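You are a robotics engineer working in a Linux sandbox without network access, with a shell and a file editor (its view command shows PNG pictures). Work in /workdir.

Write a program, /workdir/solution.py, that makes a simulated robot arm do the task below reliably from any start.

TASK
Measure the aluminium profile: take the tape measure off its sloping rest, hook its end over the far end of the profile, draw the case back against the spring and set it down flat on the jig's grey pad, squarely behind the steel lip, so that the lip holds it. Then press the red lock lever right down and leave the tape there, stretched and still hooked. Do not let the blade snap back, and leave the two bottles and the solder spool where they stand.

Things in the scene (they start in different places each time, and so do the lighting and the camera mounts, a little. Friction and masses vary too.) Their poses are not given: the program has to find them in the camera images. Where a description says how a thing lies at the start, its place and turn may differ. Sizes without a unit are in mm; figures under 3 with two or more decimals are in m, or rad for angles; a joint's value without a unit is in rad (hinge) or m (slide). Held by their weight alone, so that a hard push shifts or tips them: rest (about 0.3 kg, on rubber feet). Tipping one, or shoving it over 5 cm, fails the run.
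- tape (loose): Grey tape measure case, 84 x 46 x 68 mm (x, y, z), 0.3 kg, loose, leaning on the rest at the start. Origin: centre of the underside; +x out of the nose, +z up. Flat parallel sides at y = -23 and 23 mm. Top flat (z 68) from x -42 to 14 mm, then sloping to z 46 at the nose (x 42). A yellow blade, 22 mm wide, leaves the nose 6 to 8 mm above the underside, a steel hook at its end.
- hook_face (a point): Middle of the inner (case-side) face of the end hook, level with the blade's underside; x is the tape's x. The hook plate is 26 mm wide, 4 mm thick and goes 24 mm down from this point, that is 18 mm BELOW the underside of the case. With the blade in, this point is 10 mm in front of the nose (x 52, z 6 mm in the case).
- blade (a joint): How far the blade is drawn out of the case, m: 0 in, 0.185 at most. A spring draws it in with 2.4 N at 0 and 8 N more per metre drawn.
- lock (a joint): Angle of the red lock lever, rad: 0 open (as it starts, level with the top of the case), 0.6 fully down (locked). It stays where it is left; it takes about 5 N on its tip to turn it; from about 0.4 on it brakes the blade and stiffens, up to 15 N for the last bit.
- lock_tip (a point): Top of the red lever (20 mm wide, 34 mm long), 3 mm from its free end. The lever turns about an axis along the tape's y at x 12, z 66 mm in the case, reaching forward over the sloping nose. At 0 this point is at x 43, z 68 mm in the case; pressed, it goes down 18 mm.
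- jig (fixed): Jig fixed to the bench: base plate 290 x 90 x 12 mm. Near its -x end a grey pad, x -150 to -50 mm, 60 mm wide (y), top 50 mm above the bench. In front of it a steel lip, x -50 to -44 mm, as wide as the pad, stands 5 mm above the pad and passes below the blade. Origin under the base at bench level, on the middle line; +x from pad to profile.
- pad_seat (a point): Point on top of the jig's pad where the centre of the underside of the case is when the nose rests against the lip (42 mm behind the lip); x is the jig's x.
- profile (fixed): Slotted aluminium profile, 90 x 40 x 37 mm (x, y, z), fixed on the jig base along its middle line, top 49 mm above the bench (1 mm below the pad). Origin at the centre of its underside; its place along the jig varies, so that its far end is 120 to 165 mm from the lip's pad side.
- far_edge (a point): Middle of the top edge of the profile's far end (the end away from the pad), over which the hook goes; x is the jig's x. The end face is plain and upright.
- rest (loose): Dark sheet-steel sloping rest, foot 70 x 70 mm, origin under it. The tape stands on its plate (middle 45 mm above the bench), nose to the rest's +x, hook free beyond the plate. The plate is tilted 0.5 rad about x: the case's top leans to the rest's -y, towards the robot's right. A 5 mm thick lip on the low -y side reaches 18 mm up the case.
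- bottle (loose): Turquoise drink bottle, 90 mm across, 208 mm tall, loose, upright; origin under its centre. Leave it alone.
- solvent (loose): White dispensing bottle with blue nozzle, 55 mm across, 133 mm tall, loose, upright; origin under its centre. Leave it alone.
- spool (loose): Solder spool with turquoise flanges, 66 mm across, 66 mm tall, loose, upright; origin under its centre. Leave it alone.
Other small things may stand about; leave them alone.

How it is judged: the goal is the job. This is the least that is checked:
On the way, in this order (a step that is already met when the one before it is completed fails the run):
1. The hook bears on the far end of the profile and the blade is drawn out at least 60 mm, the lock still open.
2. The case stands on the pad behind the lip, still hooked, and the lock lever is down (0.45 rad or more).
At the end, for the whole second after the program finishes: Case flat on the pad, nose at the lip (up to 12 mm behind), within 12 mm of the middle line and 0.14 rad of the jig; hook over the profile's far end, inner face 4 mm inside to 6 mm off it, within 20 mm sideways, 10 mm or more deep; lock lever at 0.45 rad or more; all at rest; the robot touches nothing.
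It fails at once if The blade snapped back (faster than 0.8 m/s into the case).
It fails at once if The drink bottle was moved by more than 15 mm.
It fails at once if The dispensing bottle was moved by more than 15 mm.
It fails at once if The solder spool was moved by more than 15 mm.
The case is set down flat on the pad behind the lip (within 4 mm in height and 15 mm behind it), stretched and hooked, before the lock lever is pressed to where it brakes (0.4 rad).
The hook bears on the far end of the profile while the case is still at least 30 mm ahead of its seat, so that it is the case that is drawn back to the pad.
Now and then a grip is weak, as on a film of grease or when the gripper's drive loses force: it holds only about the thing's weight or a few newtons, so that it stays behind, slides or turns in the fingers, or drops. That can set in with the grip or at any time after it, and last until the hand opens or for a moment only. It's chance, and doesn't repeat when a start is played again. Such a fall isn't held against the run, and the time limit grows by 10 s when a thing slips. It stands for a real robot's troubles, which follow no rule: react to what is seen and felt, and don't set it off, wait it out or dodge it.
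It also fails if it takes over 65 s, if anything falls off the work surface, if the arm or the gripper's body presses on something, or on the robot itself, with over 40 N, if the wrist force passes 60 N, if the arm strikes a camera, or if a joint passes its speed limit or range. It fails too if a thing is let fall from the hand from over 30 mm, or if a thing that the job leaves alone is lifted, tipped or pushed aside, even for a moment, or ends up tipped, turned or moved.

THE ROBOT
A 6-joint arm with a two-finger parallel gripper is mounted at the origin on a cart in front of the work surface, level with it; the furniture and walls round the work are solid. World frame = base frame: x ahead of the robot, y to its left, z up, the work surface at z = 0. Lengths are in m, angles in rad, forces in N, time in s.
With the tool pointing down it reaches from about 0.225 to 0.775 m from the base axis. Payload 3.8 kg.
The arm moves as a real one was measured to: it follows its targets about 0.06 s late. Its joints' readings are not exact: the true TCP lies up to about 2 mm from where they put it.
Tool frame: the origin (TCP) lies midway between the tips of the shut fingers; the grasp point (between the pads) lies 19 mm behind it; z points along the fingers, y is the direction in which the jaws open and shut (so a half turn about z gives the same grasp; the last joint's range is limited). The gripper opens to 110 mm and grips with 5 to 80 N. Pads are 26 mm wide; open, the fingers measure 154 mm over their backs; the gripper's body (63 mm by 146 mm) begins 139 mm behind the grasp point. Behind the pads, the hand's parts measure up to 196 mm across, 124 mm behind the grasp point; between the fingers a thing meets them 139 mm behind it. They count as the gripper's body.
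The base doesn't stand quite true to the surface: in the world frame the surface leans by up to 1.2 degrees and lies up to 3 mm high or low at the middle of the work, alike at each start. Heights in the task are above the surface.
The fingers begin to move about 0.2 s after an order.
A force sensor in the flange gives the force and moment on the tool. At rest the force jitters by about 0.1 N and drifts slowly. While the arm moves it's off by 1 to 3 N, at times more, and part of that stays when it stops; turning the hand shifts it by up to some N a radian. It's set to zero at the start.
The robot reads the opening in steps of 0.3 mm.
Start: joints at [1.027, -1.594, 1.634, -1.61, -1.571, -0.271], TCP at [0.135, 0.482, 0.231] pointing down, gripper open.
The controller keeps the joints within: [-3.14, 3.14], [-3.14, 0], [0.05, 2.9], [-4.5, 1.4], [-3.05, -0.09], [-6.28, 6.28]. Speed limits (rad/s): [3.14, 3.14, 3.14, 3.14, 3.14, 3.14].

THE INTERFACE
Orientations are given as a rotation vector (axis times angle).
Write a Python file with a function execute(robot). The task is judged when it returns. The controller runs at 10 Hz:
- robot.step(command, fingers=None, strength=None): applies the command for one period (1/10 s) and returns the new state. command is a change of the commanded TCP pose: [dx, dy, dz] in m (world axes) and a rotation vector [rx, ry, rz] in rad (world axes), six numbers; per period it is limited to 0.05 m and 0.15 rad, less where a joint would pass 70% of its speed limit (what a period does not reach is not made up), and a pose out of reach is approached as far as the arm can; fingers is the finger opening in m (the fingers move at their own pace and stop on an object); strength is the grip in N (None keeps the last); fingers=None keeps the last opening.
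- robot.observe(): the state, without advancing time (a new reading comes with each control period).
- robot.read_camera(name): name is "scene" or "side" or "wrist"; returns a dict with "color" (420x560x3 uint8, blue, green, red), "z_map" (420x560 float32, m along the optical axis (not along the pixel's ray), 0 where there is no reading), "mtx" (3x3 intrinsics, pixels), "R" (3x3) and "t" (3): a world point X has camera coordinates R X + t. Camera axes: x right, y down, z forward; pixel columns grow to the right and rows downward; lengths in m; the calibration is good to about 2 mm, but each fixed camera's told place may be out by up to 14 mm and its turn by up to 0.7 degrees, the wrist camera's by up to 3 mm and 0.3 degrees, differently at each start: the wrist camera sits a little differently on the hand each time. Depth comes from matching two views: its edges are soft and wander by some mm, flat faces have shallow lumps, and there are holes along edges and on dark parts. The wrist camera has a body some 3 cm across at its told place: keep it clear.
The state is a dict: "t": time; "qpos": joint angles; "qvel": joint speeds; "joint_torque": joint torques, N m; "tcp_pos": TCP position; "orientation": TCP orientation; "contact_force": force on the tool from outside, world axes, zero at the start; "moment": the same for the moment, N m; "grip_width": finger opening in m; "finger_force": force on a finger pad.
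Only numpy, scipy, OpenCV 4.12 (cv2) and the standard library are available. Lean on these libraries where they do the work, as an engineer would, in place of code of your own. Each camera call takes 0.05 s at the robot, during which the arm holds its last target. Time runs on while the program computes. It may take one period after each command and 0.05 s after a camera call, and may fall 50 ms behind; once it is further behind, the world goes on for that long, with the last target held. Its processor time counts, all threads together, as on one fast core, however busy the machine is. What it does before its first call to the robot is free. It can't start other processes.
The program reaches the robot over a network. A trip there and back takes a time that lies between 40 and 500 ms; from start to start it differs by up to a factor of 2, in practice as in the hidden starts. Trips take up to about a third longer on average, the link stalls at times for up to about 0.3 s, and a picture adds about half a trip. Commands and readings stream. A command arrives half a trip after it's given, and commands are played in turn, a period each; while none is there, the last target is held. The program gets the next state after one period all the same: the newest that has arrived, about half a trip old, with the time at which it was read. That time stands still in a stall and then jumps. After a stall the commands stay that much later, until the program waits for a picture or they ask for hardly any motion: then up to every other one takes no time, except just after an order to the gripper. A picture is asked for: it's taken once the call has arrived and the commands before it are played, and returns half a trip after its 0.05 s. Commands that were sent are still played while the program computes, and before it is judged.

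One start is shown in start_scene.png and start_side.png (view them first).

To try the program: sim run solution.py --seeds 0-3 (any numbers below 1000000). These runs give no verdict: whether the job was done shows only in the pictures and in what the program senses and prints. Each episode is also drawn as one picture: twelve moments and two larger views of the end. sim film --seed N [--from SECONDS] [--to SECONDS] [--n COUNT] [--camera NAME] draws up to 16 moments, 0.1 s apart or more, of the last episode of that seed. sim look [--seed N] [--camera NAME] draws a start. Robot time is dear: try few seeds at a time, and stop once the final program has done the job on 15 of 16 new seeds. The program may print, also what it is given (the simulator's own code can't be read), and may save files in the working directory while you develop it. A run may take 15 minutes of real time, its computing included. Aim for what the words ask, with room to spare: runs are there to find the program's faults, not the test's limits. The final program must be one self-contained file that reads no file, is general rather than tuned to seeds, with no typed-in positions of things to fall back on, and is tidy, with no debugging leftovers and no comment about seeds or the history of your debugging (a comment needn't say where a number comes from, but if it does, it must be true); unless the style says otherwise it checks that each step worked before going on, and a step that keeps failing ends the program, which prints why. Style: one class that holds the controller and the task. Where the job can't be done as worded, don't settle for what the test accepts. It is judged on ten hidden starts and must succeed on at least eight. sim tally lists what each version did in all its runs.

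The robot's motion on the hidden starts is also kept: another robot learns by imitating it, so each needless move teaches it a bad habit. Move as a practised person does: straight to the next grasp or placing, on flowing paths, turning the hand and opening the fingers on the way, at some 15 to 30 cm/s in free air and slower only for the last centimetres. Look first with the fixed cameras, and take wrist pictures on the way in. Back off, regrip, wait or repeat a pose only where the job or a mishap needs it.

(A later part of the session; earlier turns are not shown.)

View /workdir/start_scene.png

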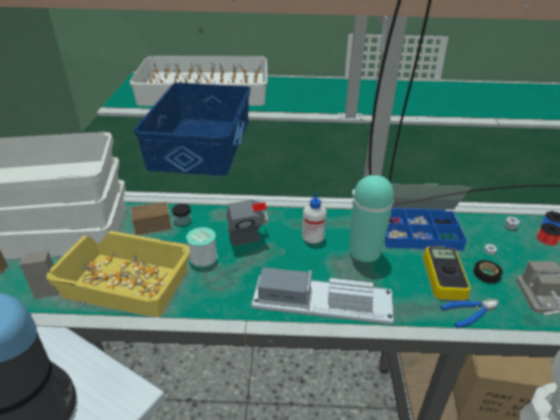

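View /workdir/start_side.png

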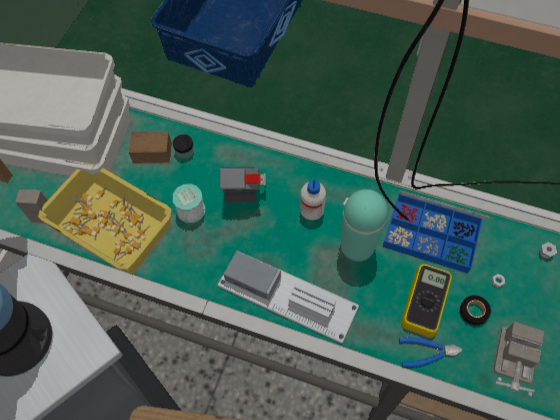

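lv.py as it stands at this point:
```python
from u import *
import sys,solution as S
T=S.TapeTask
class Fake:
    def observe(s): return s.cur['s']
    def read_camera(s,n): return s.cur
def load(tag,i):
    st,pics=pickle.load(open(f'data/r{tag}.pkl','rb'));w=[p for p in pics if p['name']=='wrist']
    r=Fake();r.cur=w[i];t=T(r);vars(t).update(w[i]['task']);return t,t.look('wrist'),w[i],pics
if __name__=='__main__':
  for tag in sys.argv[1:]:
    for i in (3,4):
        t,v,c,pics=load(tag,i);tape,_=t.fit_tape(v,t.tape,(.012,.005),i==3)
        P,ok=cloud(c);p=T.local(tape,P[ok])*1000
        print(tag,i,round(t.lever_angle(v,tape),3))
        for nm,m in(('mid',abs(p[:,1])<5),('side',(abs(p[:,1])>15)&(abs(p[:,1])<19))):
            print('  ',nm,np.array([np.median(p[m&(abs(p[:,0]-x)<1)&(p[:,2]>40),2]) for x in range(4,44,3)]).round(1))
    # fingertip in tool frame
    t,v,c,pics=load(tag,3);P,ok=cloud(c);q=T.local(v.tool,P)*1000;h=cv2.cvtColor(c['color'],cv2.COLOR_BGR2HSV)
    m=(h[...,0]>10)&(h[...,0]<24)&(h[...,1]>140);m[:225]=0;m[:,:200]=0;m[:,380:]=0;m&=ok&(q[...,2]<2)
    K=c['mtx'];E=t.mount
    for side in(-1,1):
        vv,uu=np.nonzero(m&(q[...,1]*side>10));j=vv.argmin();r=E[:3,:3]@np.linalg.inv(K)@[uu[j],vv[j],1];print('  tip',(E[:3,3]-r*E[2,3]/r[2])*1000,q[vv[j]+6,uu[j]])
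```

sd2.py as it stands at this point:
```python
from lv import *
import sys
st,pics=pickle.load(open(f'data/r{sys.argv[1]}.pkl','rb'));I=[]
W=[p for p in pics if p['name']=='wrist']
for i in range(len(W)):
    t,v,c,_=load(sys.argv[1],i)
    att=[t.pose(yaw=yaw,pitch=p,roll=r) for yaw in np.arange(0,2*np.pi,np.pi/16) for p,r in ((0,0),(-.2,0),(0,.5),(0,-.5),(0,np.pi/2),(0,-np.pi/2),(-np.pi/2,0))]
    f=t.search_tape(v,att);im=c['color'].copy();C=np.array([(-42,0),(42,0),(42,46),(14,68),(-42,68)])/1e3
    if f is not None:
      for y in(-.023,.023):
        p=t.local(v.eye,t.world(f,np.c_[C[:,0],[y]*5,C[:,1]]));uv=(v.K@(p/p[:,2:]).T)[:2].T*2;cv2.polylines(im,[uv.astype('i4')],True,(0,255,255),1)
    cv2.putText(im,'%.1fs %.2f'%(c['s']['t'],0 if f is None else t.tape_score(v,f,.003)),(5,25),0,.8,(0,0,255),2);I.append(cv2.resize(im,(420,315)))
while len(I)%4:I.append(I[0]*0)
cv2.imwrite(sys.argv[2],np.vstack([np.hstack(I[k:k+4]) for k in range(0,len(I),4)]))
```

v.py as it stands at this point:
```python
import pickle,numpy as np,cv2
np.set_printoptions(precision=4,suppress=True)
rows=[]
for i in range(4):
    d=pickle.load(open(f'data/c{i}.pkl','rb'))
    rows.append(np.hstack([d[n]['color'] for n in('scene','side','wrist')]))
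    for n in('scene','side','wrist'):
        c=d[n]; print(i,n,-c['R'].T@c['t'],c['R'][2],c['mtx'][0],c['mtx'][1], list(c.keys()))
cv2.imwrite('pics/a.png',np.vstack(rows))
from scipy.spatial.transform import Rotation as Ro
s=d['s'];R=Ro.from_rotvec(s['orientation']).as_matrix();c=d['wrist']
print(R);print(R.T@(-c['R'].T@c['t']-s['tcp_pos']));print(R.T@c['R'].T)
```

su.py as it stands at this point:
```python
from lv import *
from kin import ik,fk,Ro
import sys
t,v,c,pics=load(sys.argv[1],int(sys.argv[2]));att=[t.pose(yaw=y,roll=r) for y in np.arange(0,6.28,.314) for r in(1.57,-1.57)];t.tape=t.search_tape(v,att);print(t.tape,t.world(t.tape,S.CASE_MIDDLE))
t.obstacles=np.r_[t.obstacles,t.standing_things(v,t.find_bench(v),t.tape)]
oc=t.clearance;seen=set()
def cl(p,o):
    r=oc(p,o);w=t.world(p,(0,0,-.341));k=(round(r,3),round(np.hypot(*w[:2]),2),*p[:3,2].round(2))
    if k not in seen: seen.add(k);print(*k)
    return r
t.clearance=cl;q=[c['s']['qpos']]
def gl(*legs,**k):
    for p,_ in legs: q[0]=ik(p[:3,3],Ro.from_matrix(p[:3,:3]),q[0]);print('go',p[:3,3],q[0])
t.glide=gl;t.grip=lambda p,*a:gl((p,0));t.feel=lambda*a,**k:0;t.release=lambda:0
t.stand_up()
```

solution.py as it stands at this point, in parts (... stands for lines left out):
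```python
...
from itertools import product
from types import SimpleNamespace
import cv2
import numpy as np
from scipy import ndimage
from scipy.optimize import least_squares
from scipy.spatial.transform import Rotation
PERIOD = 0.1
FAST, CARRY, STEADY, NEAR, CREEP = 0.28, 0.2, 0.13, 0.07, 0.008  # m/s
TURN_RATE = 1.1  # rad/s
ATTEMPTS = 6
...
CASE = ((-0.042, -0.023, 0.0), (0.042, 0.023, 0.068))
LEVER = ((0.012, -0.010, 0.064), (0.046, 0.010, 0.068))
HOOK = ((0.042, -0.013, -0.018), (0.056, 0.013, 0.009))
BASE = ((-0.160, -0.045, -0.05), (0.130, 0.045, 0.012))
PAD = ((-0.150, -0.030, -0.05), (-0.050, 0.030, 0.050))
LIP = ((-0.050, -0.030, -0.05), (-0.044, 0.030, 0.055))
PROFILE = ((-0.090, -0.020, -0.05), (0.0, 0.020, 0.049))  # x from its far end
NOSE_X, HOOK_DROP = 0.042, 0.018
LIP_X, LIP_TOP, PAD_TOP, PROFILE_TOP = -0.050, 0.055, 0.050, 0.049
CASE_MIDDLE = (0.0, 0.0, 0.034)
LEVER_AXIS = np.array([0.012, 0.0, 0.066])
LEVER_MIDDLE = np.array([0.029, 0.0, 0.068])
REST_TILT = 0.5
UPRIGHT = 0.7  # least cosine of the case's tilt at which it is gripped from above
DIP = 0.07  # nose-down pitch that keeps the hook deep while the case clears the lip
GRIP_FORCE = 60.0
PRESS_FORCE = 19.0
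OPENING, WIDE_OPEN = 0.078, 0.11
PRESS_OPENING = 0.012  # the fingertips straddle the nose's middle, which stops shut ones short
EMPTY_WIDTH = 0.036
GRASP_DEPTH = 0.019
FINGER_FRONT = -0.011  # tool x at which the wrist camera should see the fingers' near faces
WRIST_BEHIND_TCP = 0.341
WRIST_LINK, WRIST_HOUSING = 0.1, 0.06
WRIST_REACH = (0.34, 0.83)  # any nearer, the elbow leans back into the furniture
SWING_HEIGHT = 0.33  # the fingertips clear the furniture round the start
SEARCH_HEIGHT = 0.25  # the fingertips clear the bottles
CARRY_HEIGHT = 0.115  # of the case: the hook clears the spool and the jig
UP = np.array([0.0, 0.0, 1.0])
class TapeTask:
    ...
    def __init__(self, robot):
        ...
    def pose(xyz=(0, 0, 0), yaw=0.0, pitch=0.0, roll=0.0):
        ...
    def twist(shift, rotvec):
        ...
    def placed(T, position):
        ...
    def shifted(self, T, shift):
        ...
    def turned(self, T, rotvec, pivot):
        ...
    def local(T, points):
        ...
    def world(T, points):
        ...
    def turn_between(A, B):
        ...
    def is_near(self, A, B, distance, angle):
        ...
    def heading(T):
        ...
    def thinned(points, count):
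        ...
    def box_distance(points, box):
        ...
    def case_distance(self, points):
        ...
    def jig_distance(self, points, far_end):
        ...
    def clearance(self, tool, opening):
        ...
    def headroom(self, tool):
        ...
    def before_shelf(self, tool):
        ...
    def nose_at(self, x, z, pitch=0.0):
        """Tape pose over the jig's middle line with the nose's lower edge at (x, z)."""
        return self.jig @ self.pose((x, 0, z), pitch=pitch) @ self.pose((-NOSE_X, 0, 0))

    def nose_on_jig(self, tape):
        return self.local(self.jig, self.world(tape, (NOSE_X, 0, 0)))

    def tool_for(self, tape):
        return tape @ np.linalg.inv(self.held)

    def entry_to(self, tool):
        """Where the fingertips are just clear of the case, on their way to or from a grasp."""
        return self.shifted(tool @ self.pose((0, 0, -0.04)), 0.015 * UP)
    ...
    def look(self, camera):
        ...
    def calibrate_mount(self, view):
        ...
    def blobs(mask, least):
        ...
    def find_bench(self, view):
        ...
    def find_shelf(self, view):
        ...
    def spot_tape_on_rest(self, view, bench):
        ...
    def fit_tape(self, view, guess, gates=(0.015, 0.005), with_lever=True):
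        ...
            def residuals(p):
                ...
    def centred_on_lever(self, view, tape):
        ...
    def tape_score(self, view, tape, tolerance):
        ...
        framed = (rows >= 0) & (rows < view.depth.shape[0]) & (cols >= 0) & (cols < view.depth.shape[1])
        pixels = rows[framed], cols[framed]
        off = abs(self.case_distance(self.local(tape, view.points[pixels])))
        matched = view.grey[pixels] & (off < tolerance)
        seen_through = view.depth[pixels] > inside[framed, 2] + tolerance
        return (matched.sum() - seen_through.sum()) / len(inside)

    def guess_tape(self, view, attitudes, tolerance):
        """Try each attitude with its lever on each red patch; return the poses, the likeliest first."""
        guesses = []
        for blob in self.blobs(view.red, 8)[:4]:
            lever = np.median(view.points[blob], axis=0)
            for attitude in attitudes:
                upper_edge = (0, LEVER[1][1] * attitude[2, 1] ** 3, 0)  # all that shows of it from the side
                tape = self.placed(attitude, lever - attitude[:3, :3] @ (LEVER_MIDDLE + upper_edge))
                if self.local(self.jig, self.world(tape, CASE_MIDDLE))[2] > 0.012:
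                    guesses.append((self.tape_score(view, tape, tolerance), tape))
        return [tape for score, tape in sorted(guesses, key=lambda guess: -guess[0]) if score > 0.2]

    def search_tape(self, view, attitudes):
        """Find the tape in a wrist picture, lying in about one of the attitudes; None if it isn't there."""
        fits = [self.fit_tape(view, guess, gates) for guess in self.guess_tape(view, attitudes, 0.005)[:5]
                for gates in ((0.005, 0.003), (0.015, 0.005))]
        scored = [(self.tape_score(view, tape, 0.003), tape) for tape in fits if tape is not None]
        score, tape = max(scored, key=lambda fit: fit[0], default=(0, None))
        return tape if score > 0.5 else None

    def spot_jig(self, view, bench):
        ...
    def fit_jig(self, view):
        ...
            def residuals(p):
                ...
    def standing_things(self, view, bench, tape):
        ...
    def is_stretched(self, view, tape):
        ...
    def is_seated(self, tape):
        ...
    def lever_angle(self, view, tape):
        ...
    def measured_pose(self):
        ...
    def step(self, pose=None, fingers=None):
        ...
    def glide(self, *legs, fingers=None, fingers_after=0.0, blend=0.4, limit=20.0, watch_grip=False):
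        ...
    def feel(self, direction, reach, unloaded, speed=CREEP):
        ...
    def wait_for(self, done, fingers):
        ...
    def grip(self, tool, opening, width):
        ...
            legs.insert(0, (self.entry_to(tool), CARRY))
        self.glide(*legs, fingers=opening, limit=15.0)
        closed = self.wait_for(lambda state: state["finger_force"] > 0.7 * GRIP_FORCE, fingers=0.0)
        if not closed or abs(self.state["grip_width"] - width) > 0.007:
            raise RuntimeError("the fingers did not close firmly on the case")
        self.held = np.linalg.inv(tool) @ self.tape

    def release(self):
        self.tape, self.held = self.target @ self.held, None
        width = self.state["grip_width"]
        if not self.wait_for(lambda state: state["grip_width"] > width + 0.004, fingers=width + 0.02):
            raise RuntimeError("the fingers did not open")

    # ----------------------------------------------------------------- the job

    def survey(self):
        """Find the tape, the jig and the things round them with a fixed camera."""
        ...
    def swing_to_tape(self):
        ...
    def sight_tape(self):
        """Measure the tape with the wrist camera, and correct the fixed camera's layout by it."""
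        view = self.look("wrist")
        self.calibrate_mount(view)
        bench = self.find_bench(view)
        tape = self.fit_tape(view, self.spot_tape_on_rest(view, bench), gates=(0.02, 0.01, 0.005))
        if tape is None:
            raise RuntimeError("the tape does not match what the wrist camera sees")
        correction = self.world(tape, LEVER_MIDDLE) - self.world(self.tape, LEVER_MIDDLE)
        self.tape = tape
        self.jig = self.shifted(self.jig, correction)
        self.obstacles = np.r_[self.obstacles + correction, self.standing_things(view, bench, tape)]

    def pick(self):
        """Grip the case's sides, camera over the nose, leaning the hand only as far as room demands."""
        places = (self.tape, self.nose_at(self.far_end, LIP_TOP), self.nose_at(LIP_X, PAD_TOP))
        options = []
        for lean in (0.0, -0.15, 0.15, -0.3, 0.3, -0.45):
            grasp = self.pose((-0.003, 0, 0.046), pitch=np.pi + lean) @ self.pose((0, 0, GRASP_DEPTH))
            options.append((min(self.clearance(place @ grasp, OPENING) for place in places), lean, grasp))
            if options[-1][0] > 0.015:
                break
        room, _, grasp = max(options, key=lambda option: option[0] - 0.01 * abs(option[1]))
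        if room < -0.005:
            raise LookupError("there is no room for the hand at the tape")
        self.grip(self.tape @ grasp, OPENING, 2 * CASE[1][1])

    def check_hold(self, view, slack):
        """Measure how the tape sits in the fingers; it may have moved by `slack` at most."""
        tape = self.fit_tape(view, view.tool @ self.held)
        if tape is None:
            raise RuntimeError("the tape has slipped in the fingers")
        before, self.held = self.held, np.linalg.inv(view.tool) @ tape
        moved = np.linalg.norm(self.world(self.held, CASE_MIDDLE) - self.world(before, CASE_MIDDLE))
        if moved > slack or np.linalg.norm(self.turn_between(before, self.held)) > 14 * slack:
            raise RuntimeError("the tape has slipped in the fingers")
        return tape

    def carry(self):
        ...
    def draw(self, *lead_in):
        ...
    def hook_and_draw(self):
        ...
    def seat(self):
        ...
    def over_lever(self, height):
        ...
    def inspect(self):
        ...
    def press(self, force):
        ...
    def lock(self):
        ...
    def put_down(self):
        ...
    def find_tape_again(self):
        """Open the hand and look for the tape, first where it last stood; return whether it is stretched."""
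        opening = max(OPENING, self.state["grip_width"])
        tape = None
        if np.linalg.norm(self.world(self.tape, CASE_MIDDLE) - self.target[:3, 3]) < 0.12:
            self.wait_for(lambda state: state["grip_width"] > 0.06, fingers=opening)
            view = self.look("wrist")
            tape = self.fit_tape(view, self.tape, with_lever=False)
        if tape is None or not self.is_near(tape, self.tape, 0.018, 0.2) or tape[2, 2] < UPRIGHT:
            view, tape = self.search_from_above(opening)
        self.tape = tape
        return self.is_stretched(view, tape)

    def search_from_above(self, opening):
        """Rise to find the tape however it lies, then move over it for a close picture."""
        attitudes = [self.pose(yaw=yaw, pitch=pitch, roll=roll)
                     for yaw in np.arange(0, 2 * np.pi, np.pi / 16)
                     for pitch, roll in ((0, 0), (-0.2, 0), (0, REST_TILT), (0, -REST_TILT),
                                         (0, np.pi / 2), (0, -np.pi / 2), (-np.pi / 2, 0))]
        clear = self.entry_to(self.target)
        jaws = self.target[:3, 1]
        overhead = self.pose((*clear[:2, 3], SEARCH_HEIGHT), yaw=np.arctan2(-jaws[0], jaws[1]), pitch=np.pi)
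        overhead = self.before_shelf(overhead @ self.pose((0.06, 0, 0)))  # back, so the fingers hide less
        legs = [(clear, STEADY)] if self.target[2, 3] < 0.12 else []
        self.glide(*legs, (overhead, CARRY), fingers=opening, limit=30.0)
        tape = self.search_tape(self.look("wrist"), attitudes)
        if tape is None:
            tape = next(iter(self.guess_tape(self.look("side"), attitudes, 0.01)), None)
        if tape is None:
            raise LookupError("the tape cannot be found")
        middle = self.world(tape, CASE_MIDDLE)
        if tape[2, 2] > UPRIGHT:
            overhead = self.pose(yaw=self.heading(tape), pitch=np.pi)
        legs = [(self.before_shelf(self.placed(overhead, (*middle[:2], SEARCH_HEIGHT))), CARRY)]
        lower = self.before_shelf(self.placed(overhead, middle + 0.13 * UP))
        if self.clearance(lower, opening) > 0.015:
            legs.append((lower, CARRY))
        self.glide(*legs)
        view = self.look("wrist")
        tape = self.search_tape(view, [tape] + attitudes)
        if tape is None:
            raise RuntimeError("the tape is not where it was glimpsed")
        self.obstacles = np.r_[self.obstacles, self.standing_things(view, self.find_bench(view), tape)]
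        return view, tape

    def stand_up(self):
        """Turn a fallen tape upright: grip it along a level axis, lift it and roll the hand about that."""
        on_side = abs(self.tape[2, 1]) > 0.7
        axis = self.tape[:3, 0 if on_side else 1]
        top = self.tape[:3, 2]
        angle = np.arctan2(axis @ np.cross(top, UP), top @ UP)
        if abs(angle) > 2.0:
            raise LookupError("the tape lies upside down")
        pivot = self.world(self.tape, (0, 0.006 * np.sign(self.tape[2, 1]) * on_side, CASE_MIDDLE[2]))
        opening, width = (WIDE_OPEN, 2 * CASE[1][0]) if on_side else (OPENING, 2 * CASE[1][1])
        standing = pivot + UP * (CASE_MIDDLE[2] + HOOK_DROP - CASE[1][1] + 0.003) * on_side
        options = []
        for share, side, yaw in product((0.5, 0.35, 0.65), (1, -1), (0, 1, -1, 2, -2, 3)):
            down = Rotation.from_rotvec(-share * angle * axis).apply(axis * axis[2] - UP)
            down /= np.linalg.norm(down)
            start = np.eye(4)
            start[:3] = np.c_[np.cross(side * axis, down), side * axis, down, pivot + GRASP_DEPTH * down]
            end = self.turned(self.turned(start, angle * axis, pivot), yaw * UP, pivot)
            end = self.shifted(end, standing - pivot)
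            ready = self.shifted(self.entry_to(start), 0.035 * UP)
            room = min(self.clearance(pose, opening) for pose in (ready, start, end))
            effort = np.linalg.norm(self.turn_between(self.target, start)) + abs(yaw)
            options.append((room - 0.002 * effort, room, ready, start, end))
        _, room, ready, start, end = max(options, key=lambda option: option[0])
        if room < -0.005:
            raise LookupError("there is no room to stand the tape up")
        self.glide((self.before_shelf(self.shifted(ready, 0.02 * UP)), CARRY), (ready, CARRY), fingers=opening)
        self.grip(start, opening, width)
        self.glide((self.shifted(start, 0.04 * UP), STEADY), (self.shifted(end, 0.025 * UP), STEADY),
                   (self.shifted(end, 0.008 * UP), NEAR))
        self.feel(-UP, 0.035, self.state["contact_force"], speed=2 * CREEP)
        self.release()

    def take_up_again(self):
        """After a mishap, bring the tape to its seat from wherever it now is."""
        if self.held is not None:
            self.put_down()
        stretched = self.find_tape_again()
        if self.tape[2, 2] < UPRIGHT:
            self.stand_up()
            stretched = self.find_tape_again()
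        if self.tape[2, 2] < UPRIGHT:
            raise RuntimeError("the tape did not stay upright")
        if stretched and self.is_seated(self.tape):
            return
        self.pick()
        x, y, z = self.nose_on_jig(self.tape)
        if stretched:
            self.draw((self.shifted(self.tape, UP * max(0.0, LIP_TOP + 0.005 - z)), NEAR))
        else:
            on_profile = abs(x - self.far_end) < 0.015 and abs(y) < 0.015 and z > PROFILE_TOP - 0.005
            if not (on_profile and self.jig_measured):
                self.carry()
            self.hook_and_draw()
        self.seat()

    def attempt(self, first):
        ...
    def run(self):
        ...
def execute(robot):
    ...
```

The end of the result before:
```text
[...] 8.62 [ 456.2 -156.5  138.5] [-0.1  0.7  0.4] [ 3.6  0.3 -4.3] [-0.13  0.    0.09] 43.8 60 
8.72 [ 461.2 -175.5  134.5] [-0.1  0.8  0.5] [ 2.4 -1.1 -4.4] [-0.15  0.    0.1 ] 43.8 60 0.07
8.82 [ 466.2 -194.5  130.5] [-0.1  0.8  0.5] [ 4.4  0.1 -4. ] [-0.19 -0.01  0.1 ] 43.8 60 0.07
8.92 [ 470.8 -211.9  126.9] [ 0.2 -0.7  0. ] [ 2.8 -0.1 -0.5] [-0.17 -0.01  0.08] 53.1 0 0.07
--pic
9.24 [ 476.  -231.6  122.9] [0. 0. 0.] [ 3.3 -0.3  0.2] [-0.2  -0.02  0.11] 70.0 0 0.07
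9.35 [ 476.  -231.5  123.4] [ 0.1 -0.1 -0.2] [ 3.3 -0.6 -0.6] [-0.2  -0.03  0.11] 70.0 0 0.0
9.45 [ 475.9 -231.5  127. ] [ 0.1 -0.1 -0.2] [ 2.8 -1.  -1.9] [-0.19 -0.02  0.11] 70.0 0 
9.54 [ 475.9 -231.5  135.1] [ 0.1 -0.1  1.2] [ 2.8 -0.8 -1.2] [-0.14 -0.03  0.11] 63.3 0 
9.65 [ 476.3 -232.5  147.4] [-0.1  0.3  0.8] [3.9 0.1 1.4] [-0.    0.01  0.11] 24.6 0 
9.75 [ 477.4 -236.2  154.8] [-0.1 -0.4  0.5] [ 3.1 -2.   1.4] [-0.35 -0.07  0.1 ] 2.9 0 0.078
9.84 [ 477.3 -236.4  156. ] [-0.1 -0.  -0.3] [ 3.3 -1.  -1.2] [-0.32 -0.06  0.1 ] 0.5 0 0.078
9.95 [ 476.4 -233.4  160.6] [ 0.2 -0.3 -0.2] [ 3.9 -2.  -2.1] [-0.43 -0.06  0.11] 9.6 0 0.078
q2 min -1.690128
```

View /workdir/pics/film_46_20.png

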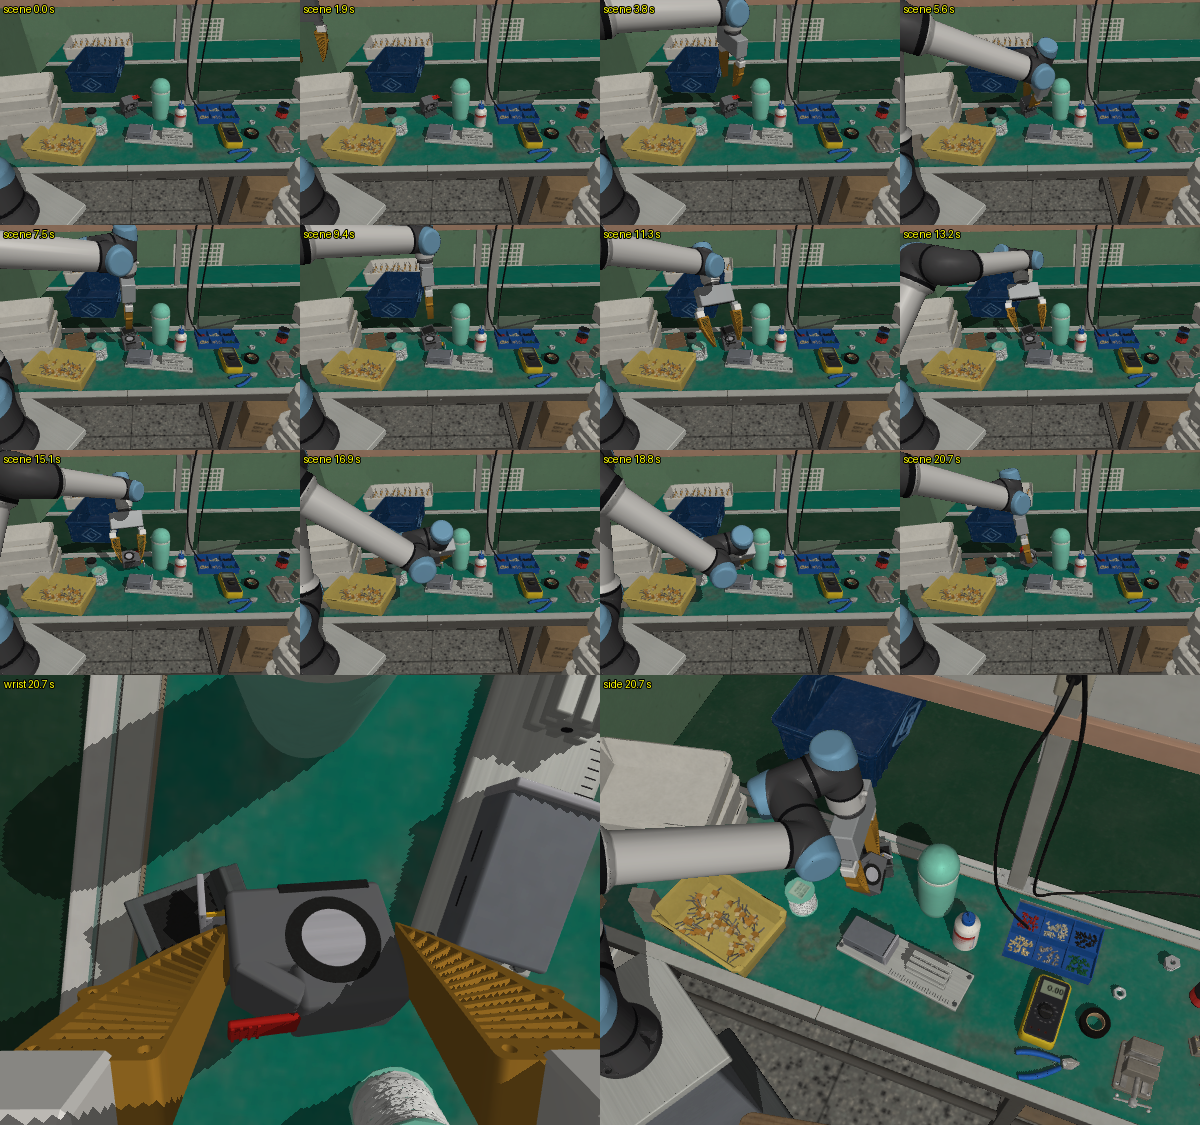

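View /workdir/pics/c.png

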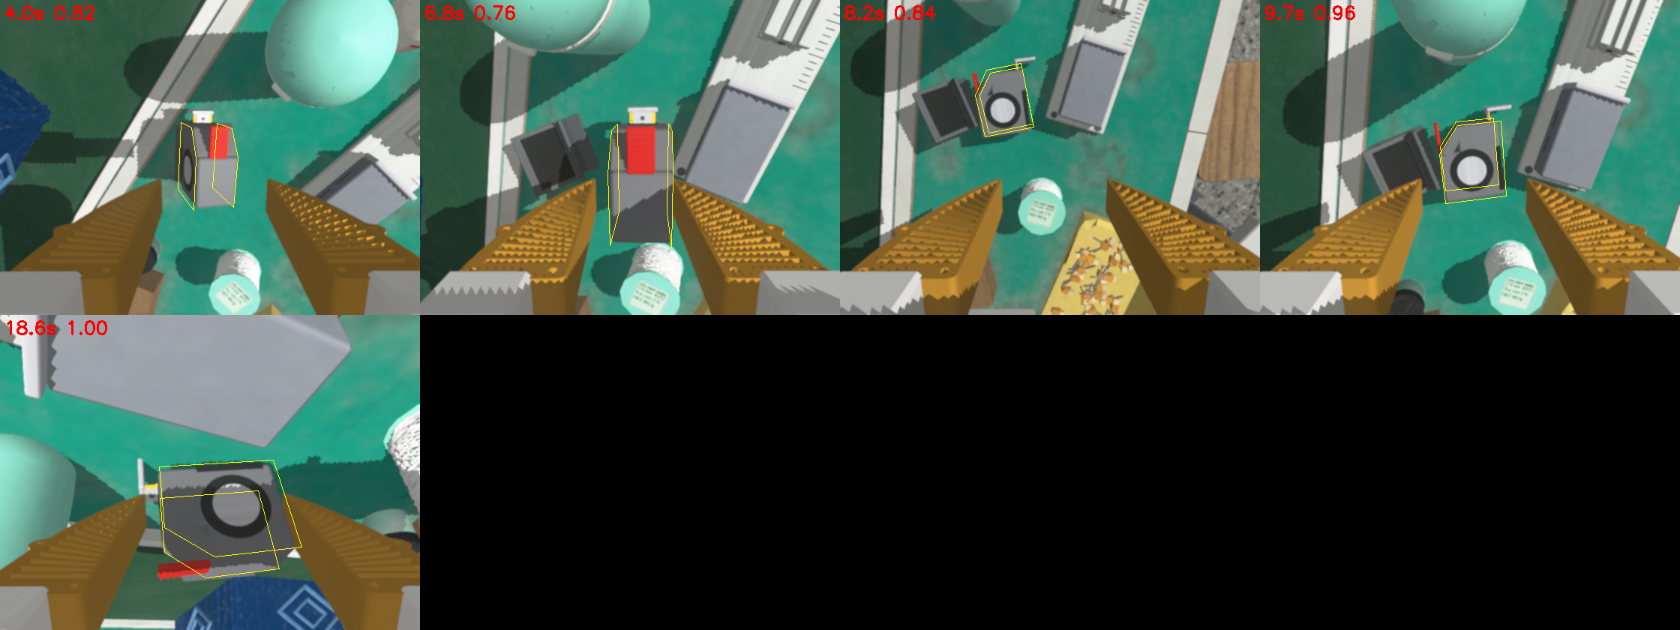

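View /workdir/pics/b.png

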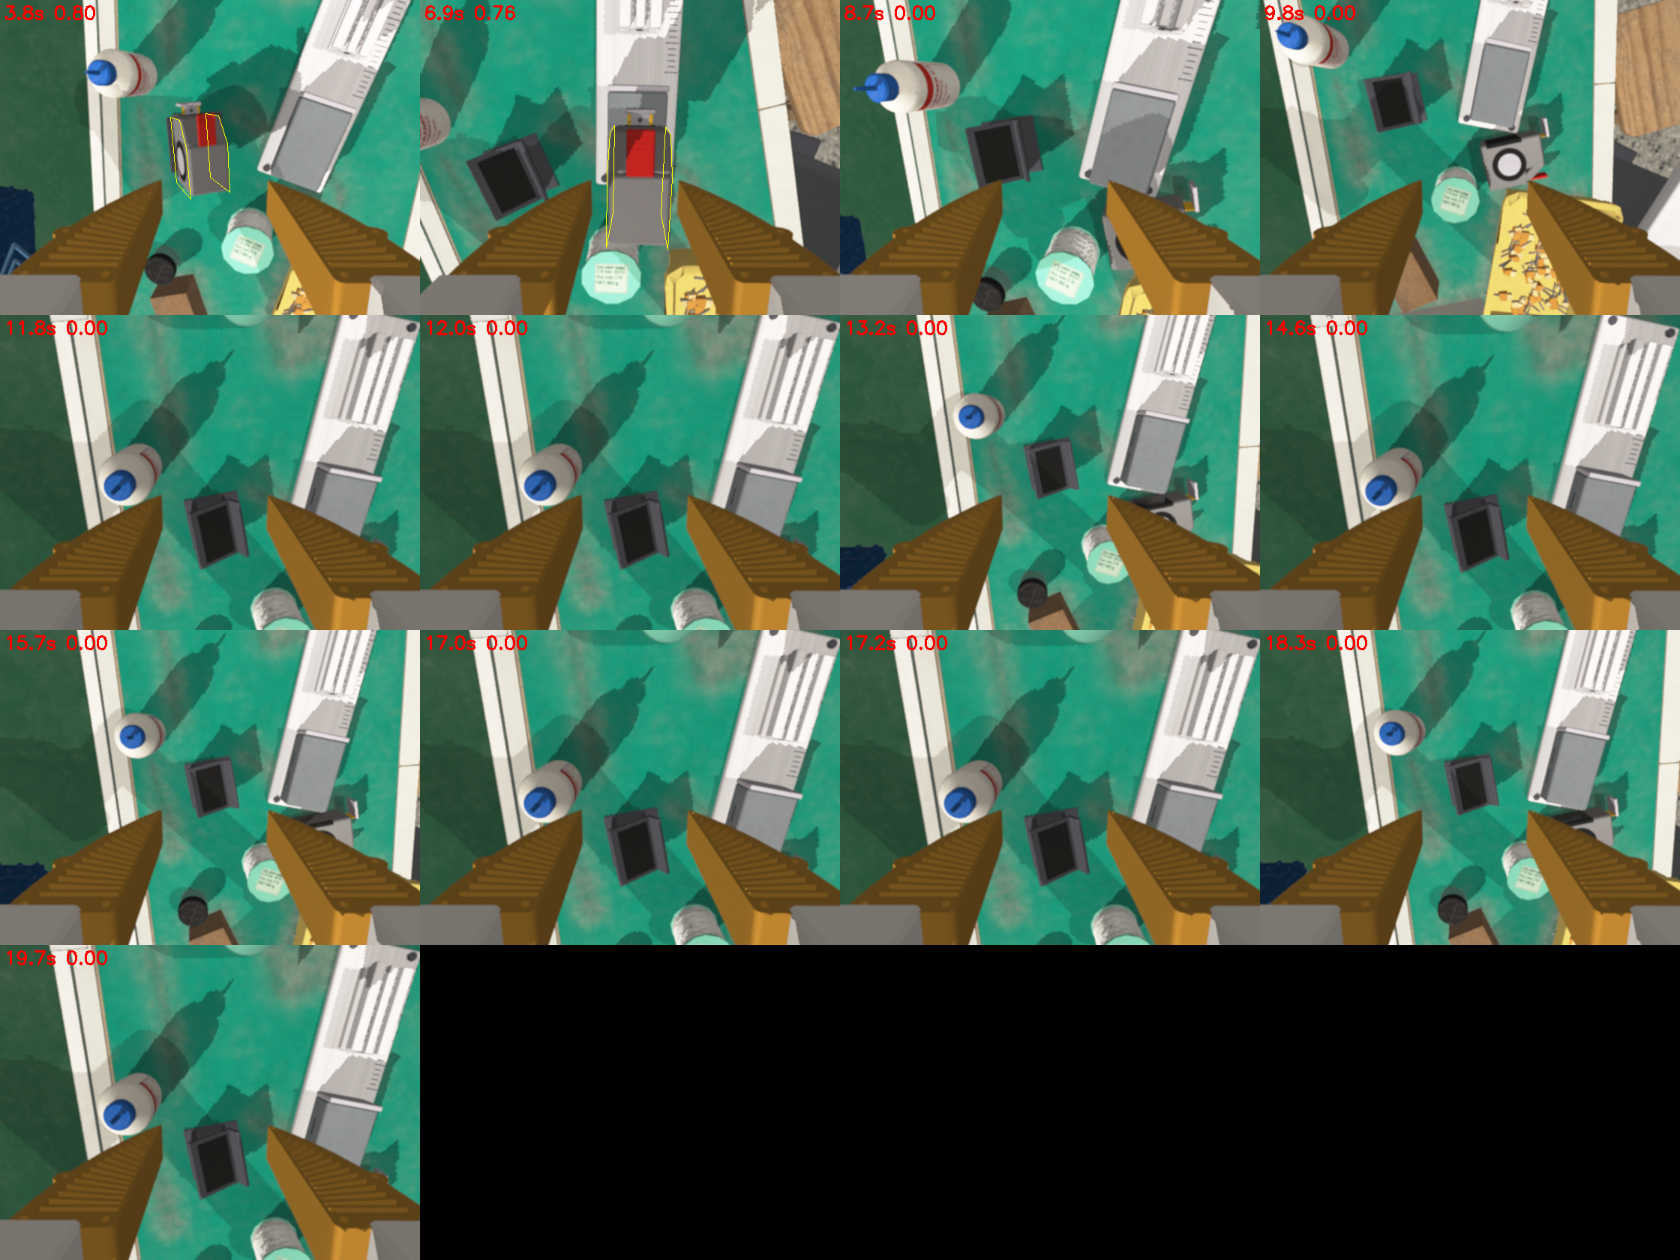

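```bash
cd /workdir; python3 - <<'E'
s=open('solution.py').read()
def rep(a,b):
    global s
    assert s.count(a)==1,(s.count(a),a)
    s=s.replace(a,b)
rep('''    def release(self):
        self.tape, self.held = self.target @ self.held, None
        width = self.state["grip_width"]
        if not self.wait_for(lambda state: state["grip_width"] > width + 0.004, fingers=width + 0.02):
''','''    def release(self, opening=0.064):
        self.tape, self.held = self.target @ self.held, None
        if not self.wait_for(lambda state: state["grip_width"] > opening - 0.016, fingers=opening):
''')
rep('''        self.feel(-UP, 0.035, self.state["contact_force"], speed=2 * CREEP)
        self.release()
''','''        self.feel(-UP, 0.035, self.state["contact_force"], speed=2 * CREEP)
        self.release(opening)
''')
rep("CASE[1][1] + 0.003) * on_side","CASE[1][1] - 0.006) * on_side")
rep('''        """Open the hand and look for the tape, first where it last stood; return whether it is stretched."""
        opening = max(OPENING, self.state["grip_width"])
        tape = None
        if np.linalg.norm(self.world(self.tape, CASE_MIDDLE) - self.target[:3, 3]) < 0.12:
''','''        """Open the hand and look for the tape, first where it last stood; return whether it is stretched."""
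        opening = WIDE_OPEN if self.state["grip_width"] > OPENING + 0.002 else OPENING
        tape = None
        if opening == OPENING and np.linalg.norm(self.world(self.tape, CASE_MIDDLE) - self.target[:3, 3]) < 0.12:
''')
rep('''        attitudes = [self.pose(yaw=yaw, pitch=pitch, roll=roll)
                     for yaw in np.arange(0, 2 * np.pi, np.pi / 16)
                     for pitch, roll in ((0, 0), (-0.2, 0), (0, REST_TILT), (0, -REST_TILT),
                                         (0, np.pi / 2), (0, -np.pi / 2), (-np.pi / 2, 0))]
''','''        tilts = [self.pose(pitch=pitch) for pitch in (0, -0.2, -np.pi / 2)]
        tilts += [self.pose(roll=side * roll) for side in (1, -1) for roll in (REST_TILT, 1.2, np.pi / 2, 1.9)]
        attitudes = [self.twist((0, 0, 0), yaw * UP) @ tilt
                     for yaw in np.arange(0, 2 * np.pi, np.pi / 16) for tilt in tilts]
''')
rep('''        if tape is None:
            tape = next(iter(self.guess_tape(self.look("side"), attitudes, 0.01)), None)
''','''        if tape is None:
            tape = next(iter(self.guess_tape(self.look("side"), attitudes, 0.01, least=0.5)), None)
''')
rep("def guess_tape(self, view, attitudes, tolerance):","def guess_tape(self, view, attitudes, tolerance, least):")
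rep("if score > 0.2]","if score > least]")
rep("attitudes, 0.005)[:5]","attitudes, 0.005, least=0.2)[:5]")
rep('RuntimeError("the tape is not where it was glimpsed")','LookupError("the tape is not where it was glimpsed")')
rep('''        if self.held is not None:
            self.put_down()
''','''        if self.held is not None and self.state["grip_width"] > OPENING:
            self.feel(-UP, 0.06, self.state["contact_force"], speed=3 * CREEP)
            self.release(WIDE_OPEN)
        elif self.held is not None:
            self.put_down()
''')
open('solution.py','w').write(s)
E
cat > sc.py <<'E'
from lv import *
for tag in('13445','24016','39103','71750','98654'):
    t,v,c,pics=load(tag,1)
    tilts=[t.pose(pitch=p) for p in(0,-.2,-np.pi/2)]+[t.pose(roll=s*r) for s in(1,-1) for r in(.5,1.2,np.pi/2,1.9)]
    att=[t.pose(yaw=y)@k for y in np.arange(0,6.28,np.pi/16) for k in tilts]
    for p in [p for p in pics if p['name']=='side'][:2]:
        t.robot.cur=p;v=t.look('side');g=t.guess_tape(v,att,.01,0)[0];print(tag,round(t.tape_score(v,g,.01),2),t.world(g,S.CASE_MIDDLE),g[2,:3])
E
python3 sc.py
r(){ (cat solution.py tail.py flt.py; echo "FAULT=$2") > dev.py; echo "== $2"; sim run dev.py --seeds $1; }
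r 20 "drop(9)"; r 21 "drop(13,4,.07)"
```

```text
13445 0.71 [ 0.5701 -0.0561  0.0751] [0.     0.4794 0.8776]
13445 0.79 [ 0.4011 -0.0418  0.0283] [ 0.      0.9463 -0.3233]
24016 0.81 [ 0.5451 -0.0111  0.0742] [0.     0.4794 0.8776]
24016 0.49 [ 0.4604 -0.1671  0.0772] [1. 0. 0.]
39103 0.77 [ 0.4947 -0.067   0.0617] [0.     0.4794 0.8776]
71750 0.77 [ 0.5101 -0.0769  0.0776] [0.     0.4794 0.8776]
98654 0.73 [ 0.5178 -0.0736  0.0753] [0.     0.4794 0.8776]
== drop(9)
seed 20: ran (23.42 s, 1.05 s of it while the program computed)
  peaks (forces smoothed over 0.04 s; joint_speed as a share of its limit): {'wrist_N': 13.4, 'joint_speed': 0.41}
  printed:
    At 6.7 s: the grip has gone weak.
    At 7.0 s: the tape slipped out of the fingers.
    Stopped: there is no room for the hand at the tape.
    log 44918 [0.0002 0.0002 0.    ] 7 pics
seed 20 drawn, picture: /workdir/pics/film_49_20.png
1 run
== drop(13,4,.07)
seed 21: ran (11.91 s, 0.86 s of it while the program computed)
  peaks (forces smoothed over 0.04 s; joint_speed as a share of its limit): {'wrist_N': 4.97, 'joint_speed': 0.3}
  printed:
    At 6.9 s: the grip has gone weak.
    At 7.7 s: the tape slipped out of the fingers.
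    Stopped: there is no room to stand the tape up.
    log 83016 [-0.0008  0.0001  0.    ] 5 pics
seed 21 drawn, picture: /workdir/pics/film_50_21.png
1 run
```

```bash
cd /workdir; python3 sd2.py 44918 pics/c.png; python3 sd2.py 83016 pics/b.png; python3 -c "
import cv2,numpy as np
cv2.imwrite('pics/a.png',np.vstack([cv2.imread('pics/c.png'),cv2.imread('pics/b.png')]))"
cat > pk.py <<'E'
from lv import *
t,v,c,pics=load('44918',5)
att=[t.pose(yaw=y,pitch=p) for y in np.arange(0,6.28,.2) for p in(0,-.2)];t.tape=t.search_tape(v,att);print(t.tape)
new=t.standing_things(v,t.find_bench(v),t.tape)
for nm,ob in(('old',t.obstacles),('new',new)):
    t.obstacles=ob
    for lean in(0,-.3,.3):
        g=t.tape@t.pose((-.003,0,.046),pitch=np.pi+lean)@t.pose((0,0,.019));print(nm,lean,t.clearance(g,.078),t.clearance(g,.06),t.headroom(g))
E
python3 pk.py; sed -i 's/for r in(1.57,-1.57)/for r in(1.57,-1.57,1.2,-1.2,1.9,-1.9)/' su.py; python3 su.py 83016 3 2>&1 | head -40
```

View /workdir/pics/a.png

```text
[[ 0.4115  0.9081 -0.078   0.588 ]
 [-0.8958  0.4187  0.1492 -0.0355]
 [ 0.1681  0.0085  0.9857  0.0089]
 [ 0.      0.      0.      1.    ]]
old 0 -0.00436944394820344 -0.0030466580932893284 0.11465514736619548
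old -0.3 -0.005116864770441182 -0.002325716862336978 0.1326996983607993
old 0.3 -0.003940558963018452 -0.003046658093289391 0.11965986361283429
new 0 -0.005326919183358661 -0.0039251299398557 0.11465514736619548
new -0.3 -0.004420997557490244 -0.00392512993985579 0.1326996983607993
new 0.3 -0.004806008906320547 -0.003925129939855762 0.11965986361283429
Traceback (most recent call last):
  File "/workdir/su.py", line 4, in <module>
    t,v,c,pics=load(sys.argv[1],int(sys.argv[2]));att=[t.pose(yaw=y,roll=r) for y in np.arange(0,6.28,.314) for r in(1.57,-1.57,1.2,-1.2,1.9,-1.9)];t.tape=t.search_tape(v,att);print(t.tape,t.world(t.tape,S.CASE_MIDDLE))
                                                                                                                                                                                             ~~~~~~~^^^^^^^^^^^^^^^^^^^^^^
  File "/workdir/solution.py", line 109, in world
    return np.asarray(points) @ T[:3, :3].T + T[:3, 3]
                                ~^^^^^^^^
TypeError: 'NoneType' object is not subscriptable
```

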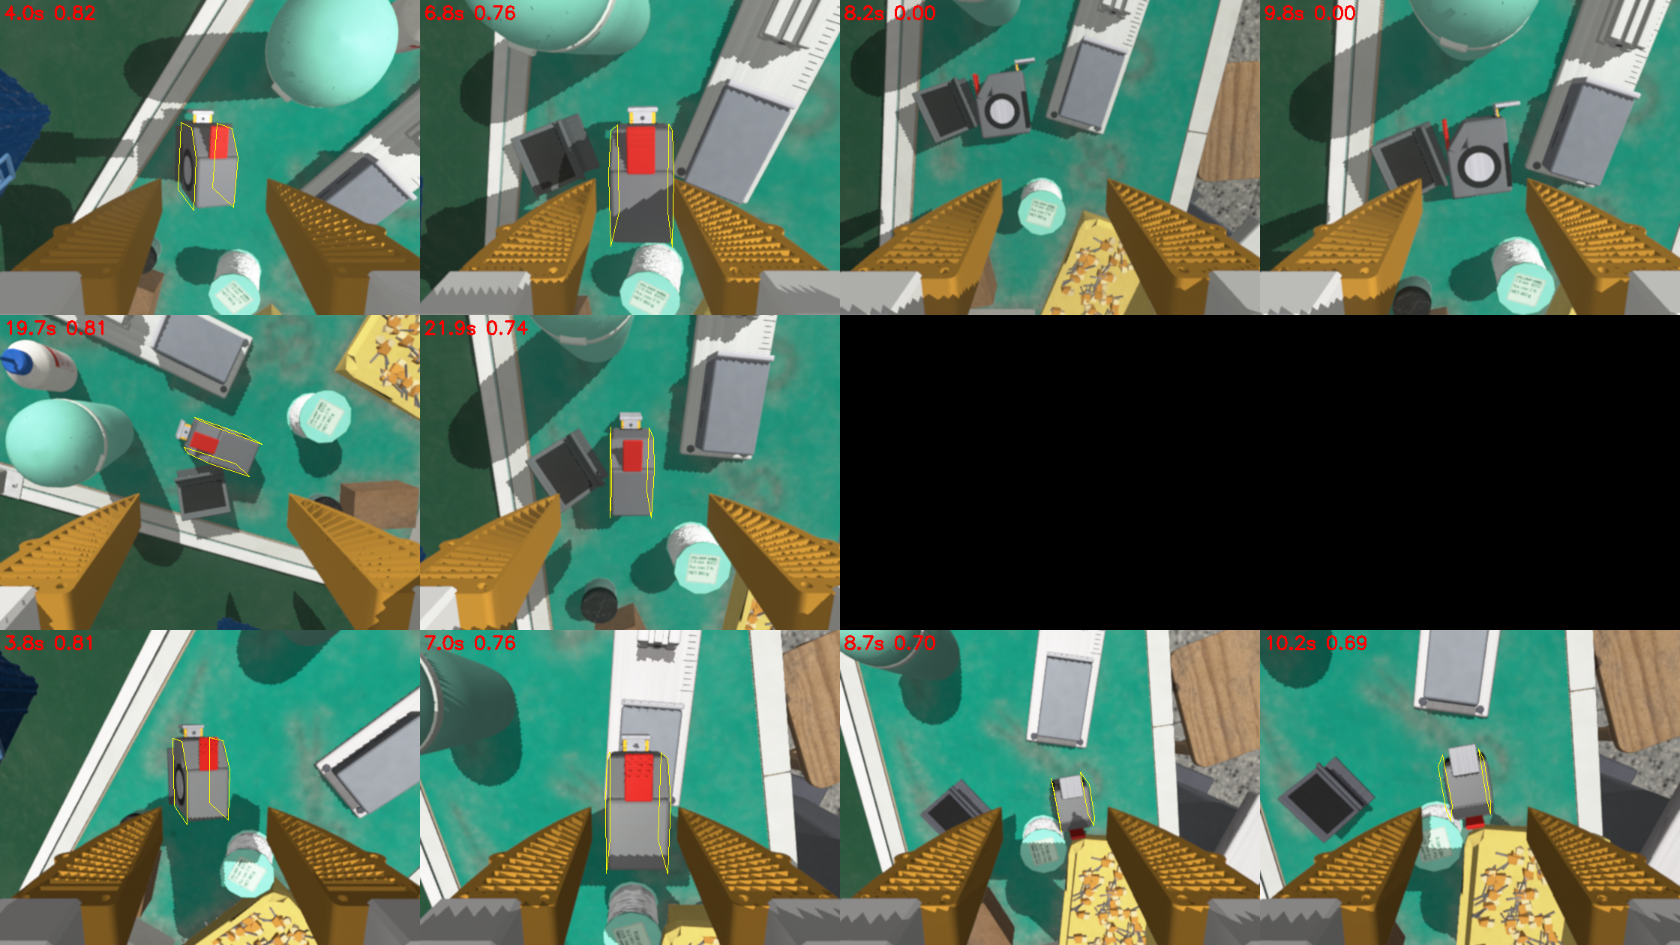

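```bash
cd /workdir; python3 - <<'E'
s=open('solution.py').read()
def rep(a,b):
    global s
    assert s.count(a)==1,(s.count(a),a)
    s=s.replace(a,b)
i=s.index("        standing = pivot");j=s.index("        _, room, ready, start, end")
s=s[:i]+'''        rise = UP * (CASE_MIDDLE[2] + HOOK_DROP - CASE[1][1] - 0.006) * on_side
        endings = []  # moves of the tape that leave it upright, with the room they leave for the next grasp
        for yaw, aside in product((0, 1, -1, 2, -2, 3), (0, 0.03, -0.03)):
            move = self.turned(self.turned(np.eye(4), angle * axis, pivot), yaw * UP, pivot)
            move = self.shifted(move, rise + aside * (move @ self.tape)[:3, 1])
            endings.append((move, self.clearance(move @ self.tape @ self.grasp_on_case(0), OPENING), abs(yaw)))
        options = []
        for share, side in product((0.5, 0.35, 0.65), (1, -1)):
            down = Rotation.from_rotvec(-share * angle * axis).apply(axis * axis[2] - UP)
            down /= np.linalg.norm(down)
            start = np.eye(4)
            start[:3] = np.c_[np.cross(side * axis, down), side * axis, down, pivot + GRASP_DEPTH * down]
            ready = self.shifted(self.entry_to(start), 0.035 * UP)
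            room_to_grip = min(self.clearance(ready, opening), self.clearance(start, opening))
            for move, room_after, yaw in endings:
                room = min(room_to_grip, self.clearance(move @ start, opening), room_after)
                effort = np.linalg.norm(self.turn_between(self.target, start)) + yaw
                options.append((room - 0.002 * effort, room, ready, start, move @ start))
'''+s[j:]
rep('''            grasp = self.pose((-0.003, 0, 0.046), pitch=np.pi + lean) @ self.pose((0, 0, GRASP_DEPTH))
''','''            grasp = self.grasp_on_case(lean)
''')
rep('''    def tool_for(self''','''    def grasp_on_case(self, lean):
        """Tool pose in the tape's frame: jaws across the sides, above the rest's lip, camera over the nose."""
        return self.pose((-0.003, 0, 0.046), pitch=np.pi + lean) @ self.pose((0, 0, GRASP_DEPTH))

    def tool_for(self''')
rep('''"""Grip the case's sides, camera over the nose, leaning the hand only as far as room demands."""''','''"""Grip the case, leaning the hand only as far as room demands, here and along the jig."""''')
rep("attitudes, 0.01, least=0.5)","attitudes, 0.01, least=0.55)")
open('solution.py','w').write(s)
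E
r(){ (cat solution.py tail.py flt.py; echo "FAULT=$2") > dev.py; echo "== $2"; sim run dev.py --seeds $1; }
r 20 "drop(9)"; r 19 "drop(9,4,.07)"
```

```text
== drop(9)
seed 20: ran (50.27 s, 1.37 s of it while the program computed)
  peaks (forces smoothed over 0.04 s; joint_speed as a share of its limit): {'wrist_N': 20.28, 'joint_speed': 0.41}
  printed:
    At 6.7 s: the grip has gone weak.
    At 7.1 s: the tape slipped out of the fingers.
    At 31.2 s: the tape is not stretched and seated behind the lip.
    At 36.0 s: the grip has gone weak.
    Done: nose 1.6 mm behind the lip and 0.3 mm off the middle line, lever at 0.54 rad, far end 140 mm from the lip.
    log 44918 [0.0002 0.0002 0.    ] 19 pics
seed 20 drawn, picture: /workdir/pics/film_51_20.png
1 run
== drop(9,4,.07)
seed 19: ran (11.21 s, 0.44 s of it while the program computed)
  peaks (forces smoothed over 0.04 s; joint_speed as a share of its limit): {'wrist_N': 5.31, 'joint_speed': 0.33}
  printed:
    At 6.6 s: the grip has gone weak.
    At 7.3 s: the tape slipped out of the fingers.
    Stopped: there is no room for the hand at the tape.
    log 672 [0.0011 0.0025 0.    ] 5 pics
seed 19 drawn, picture: /workdir/pics/film_52_19.png
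1 run
```

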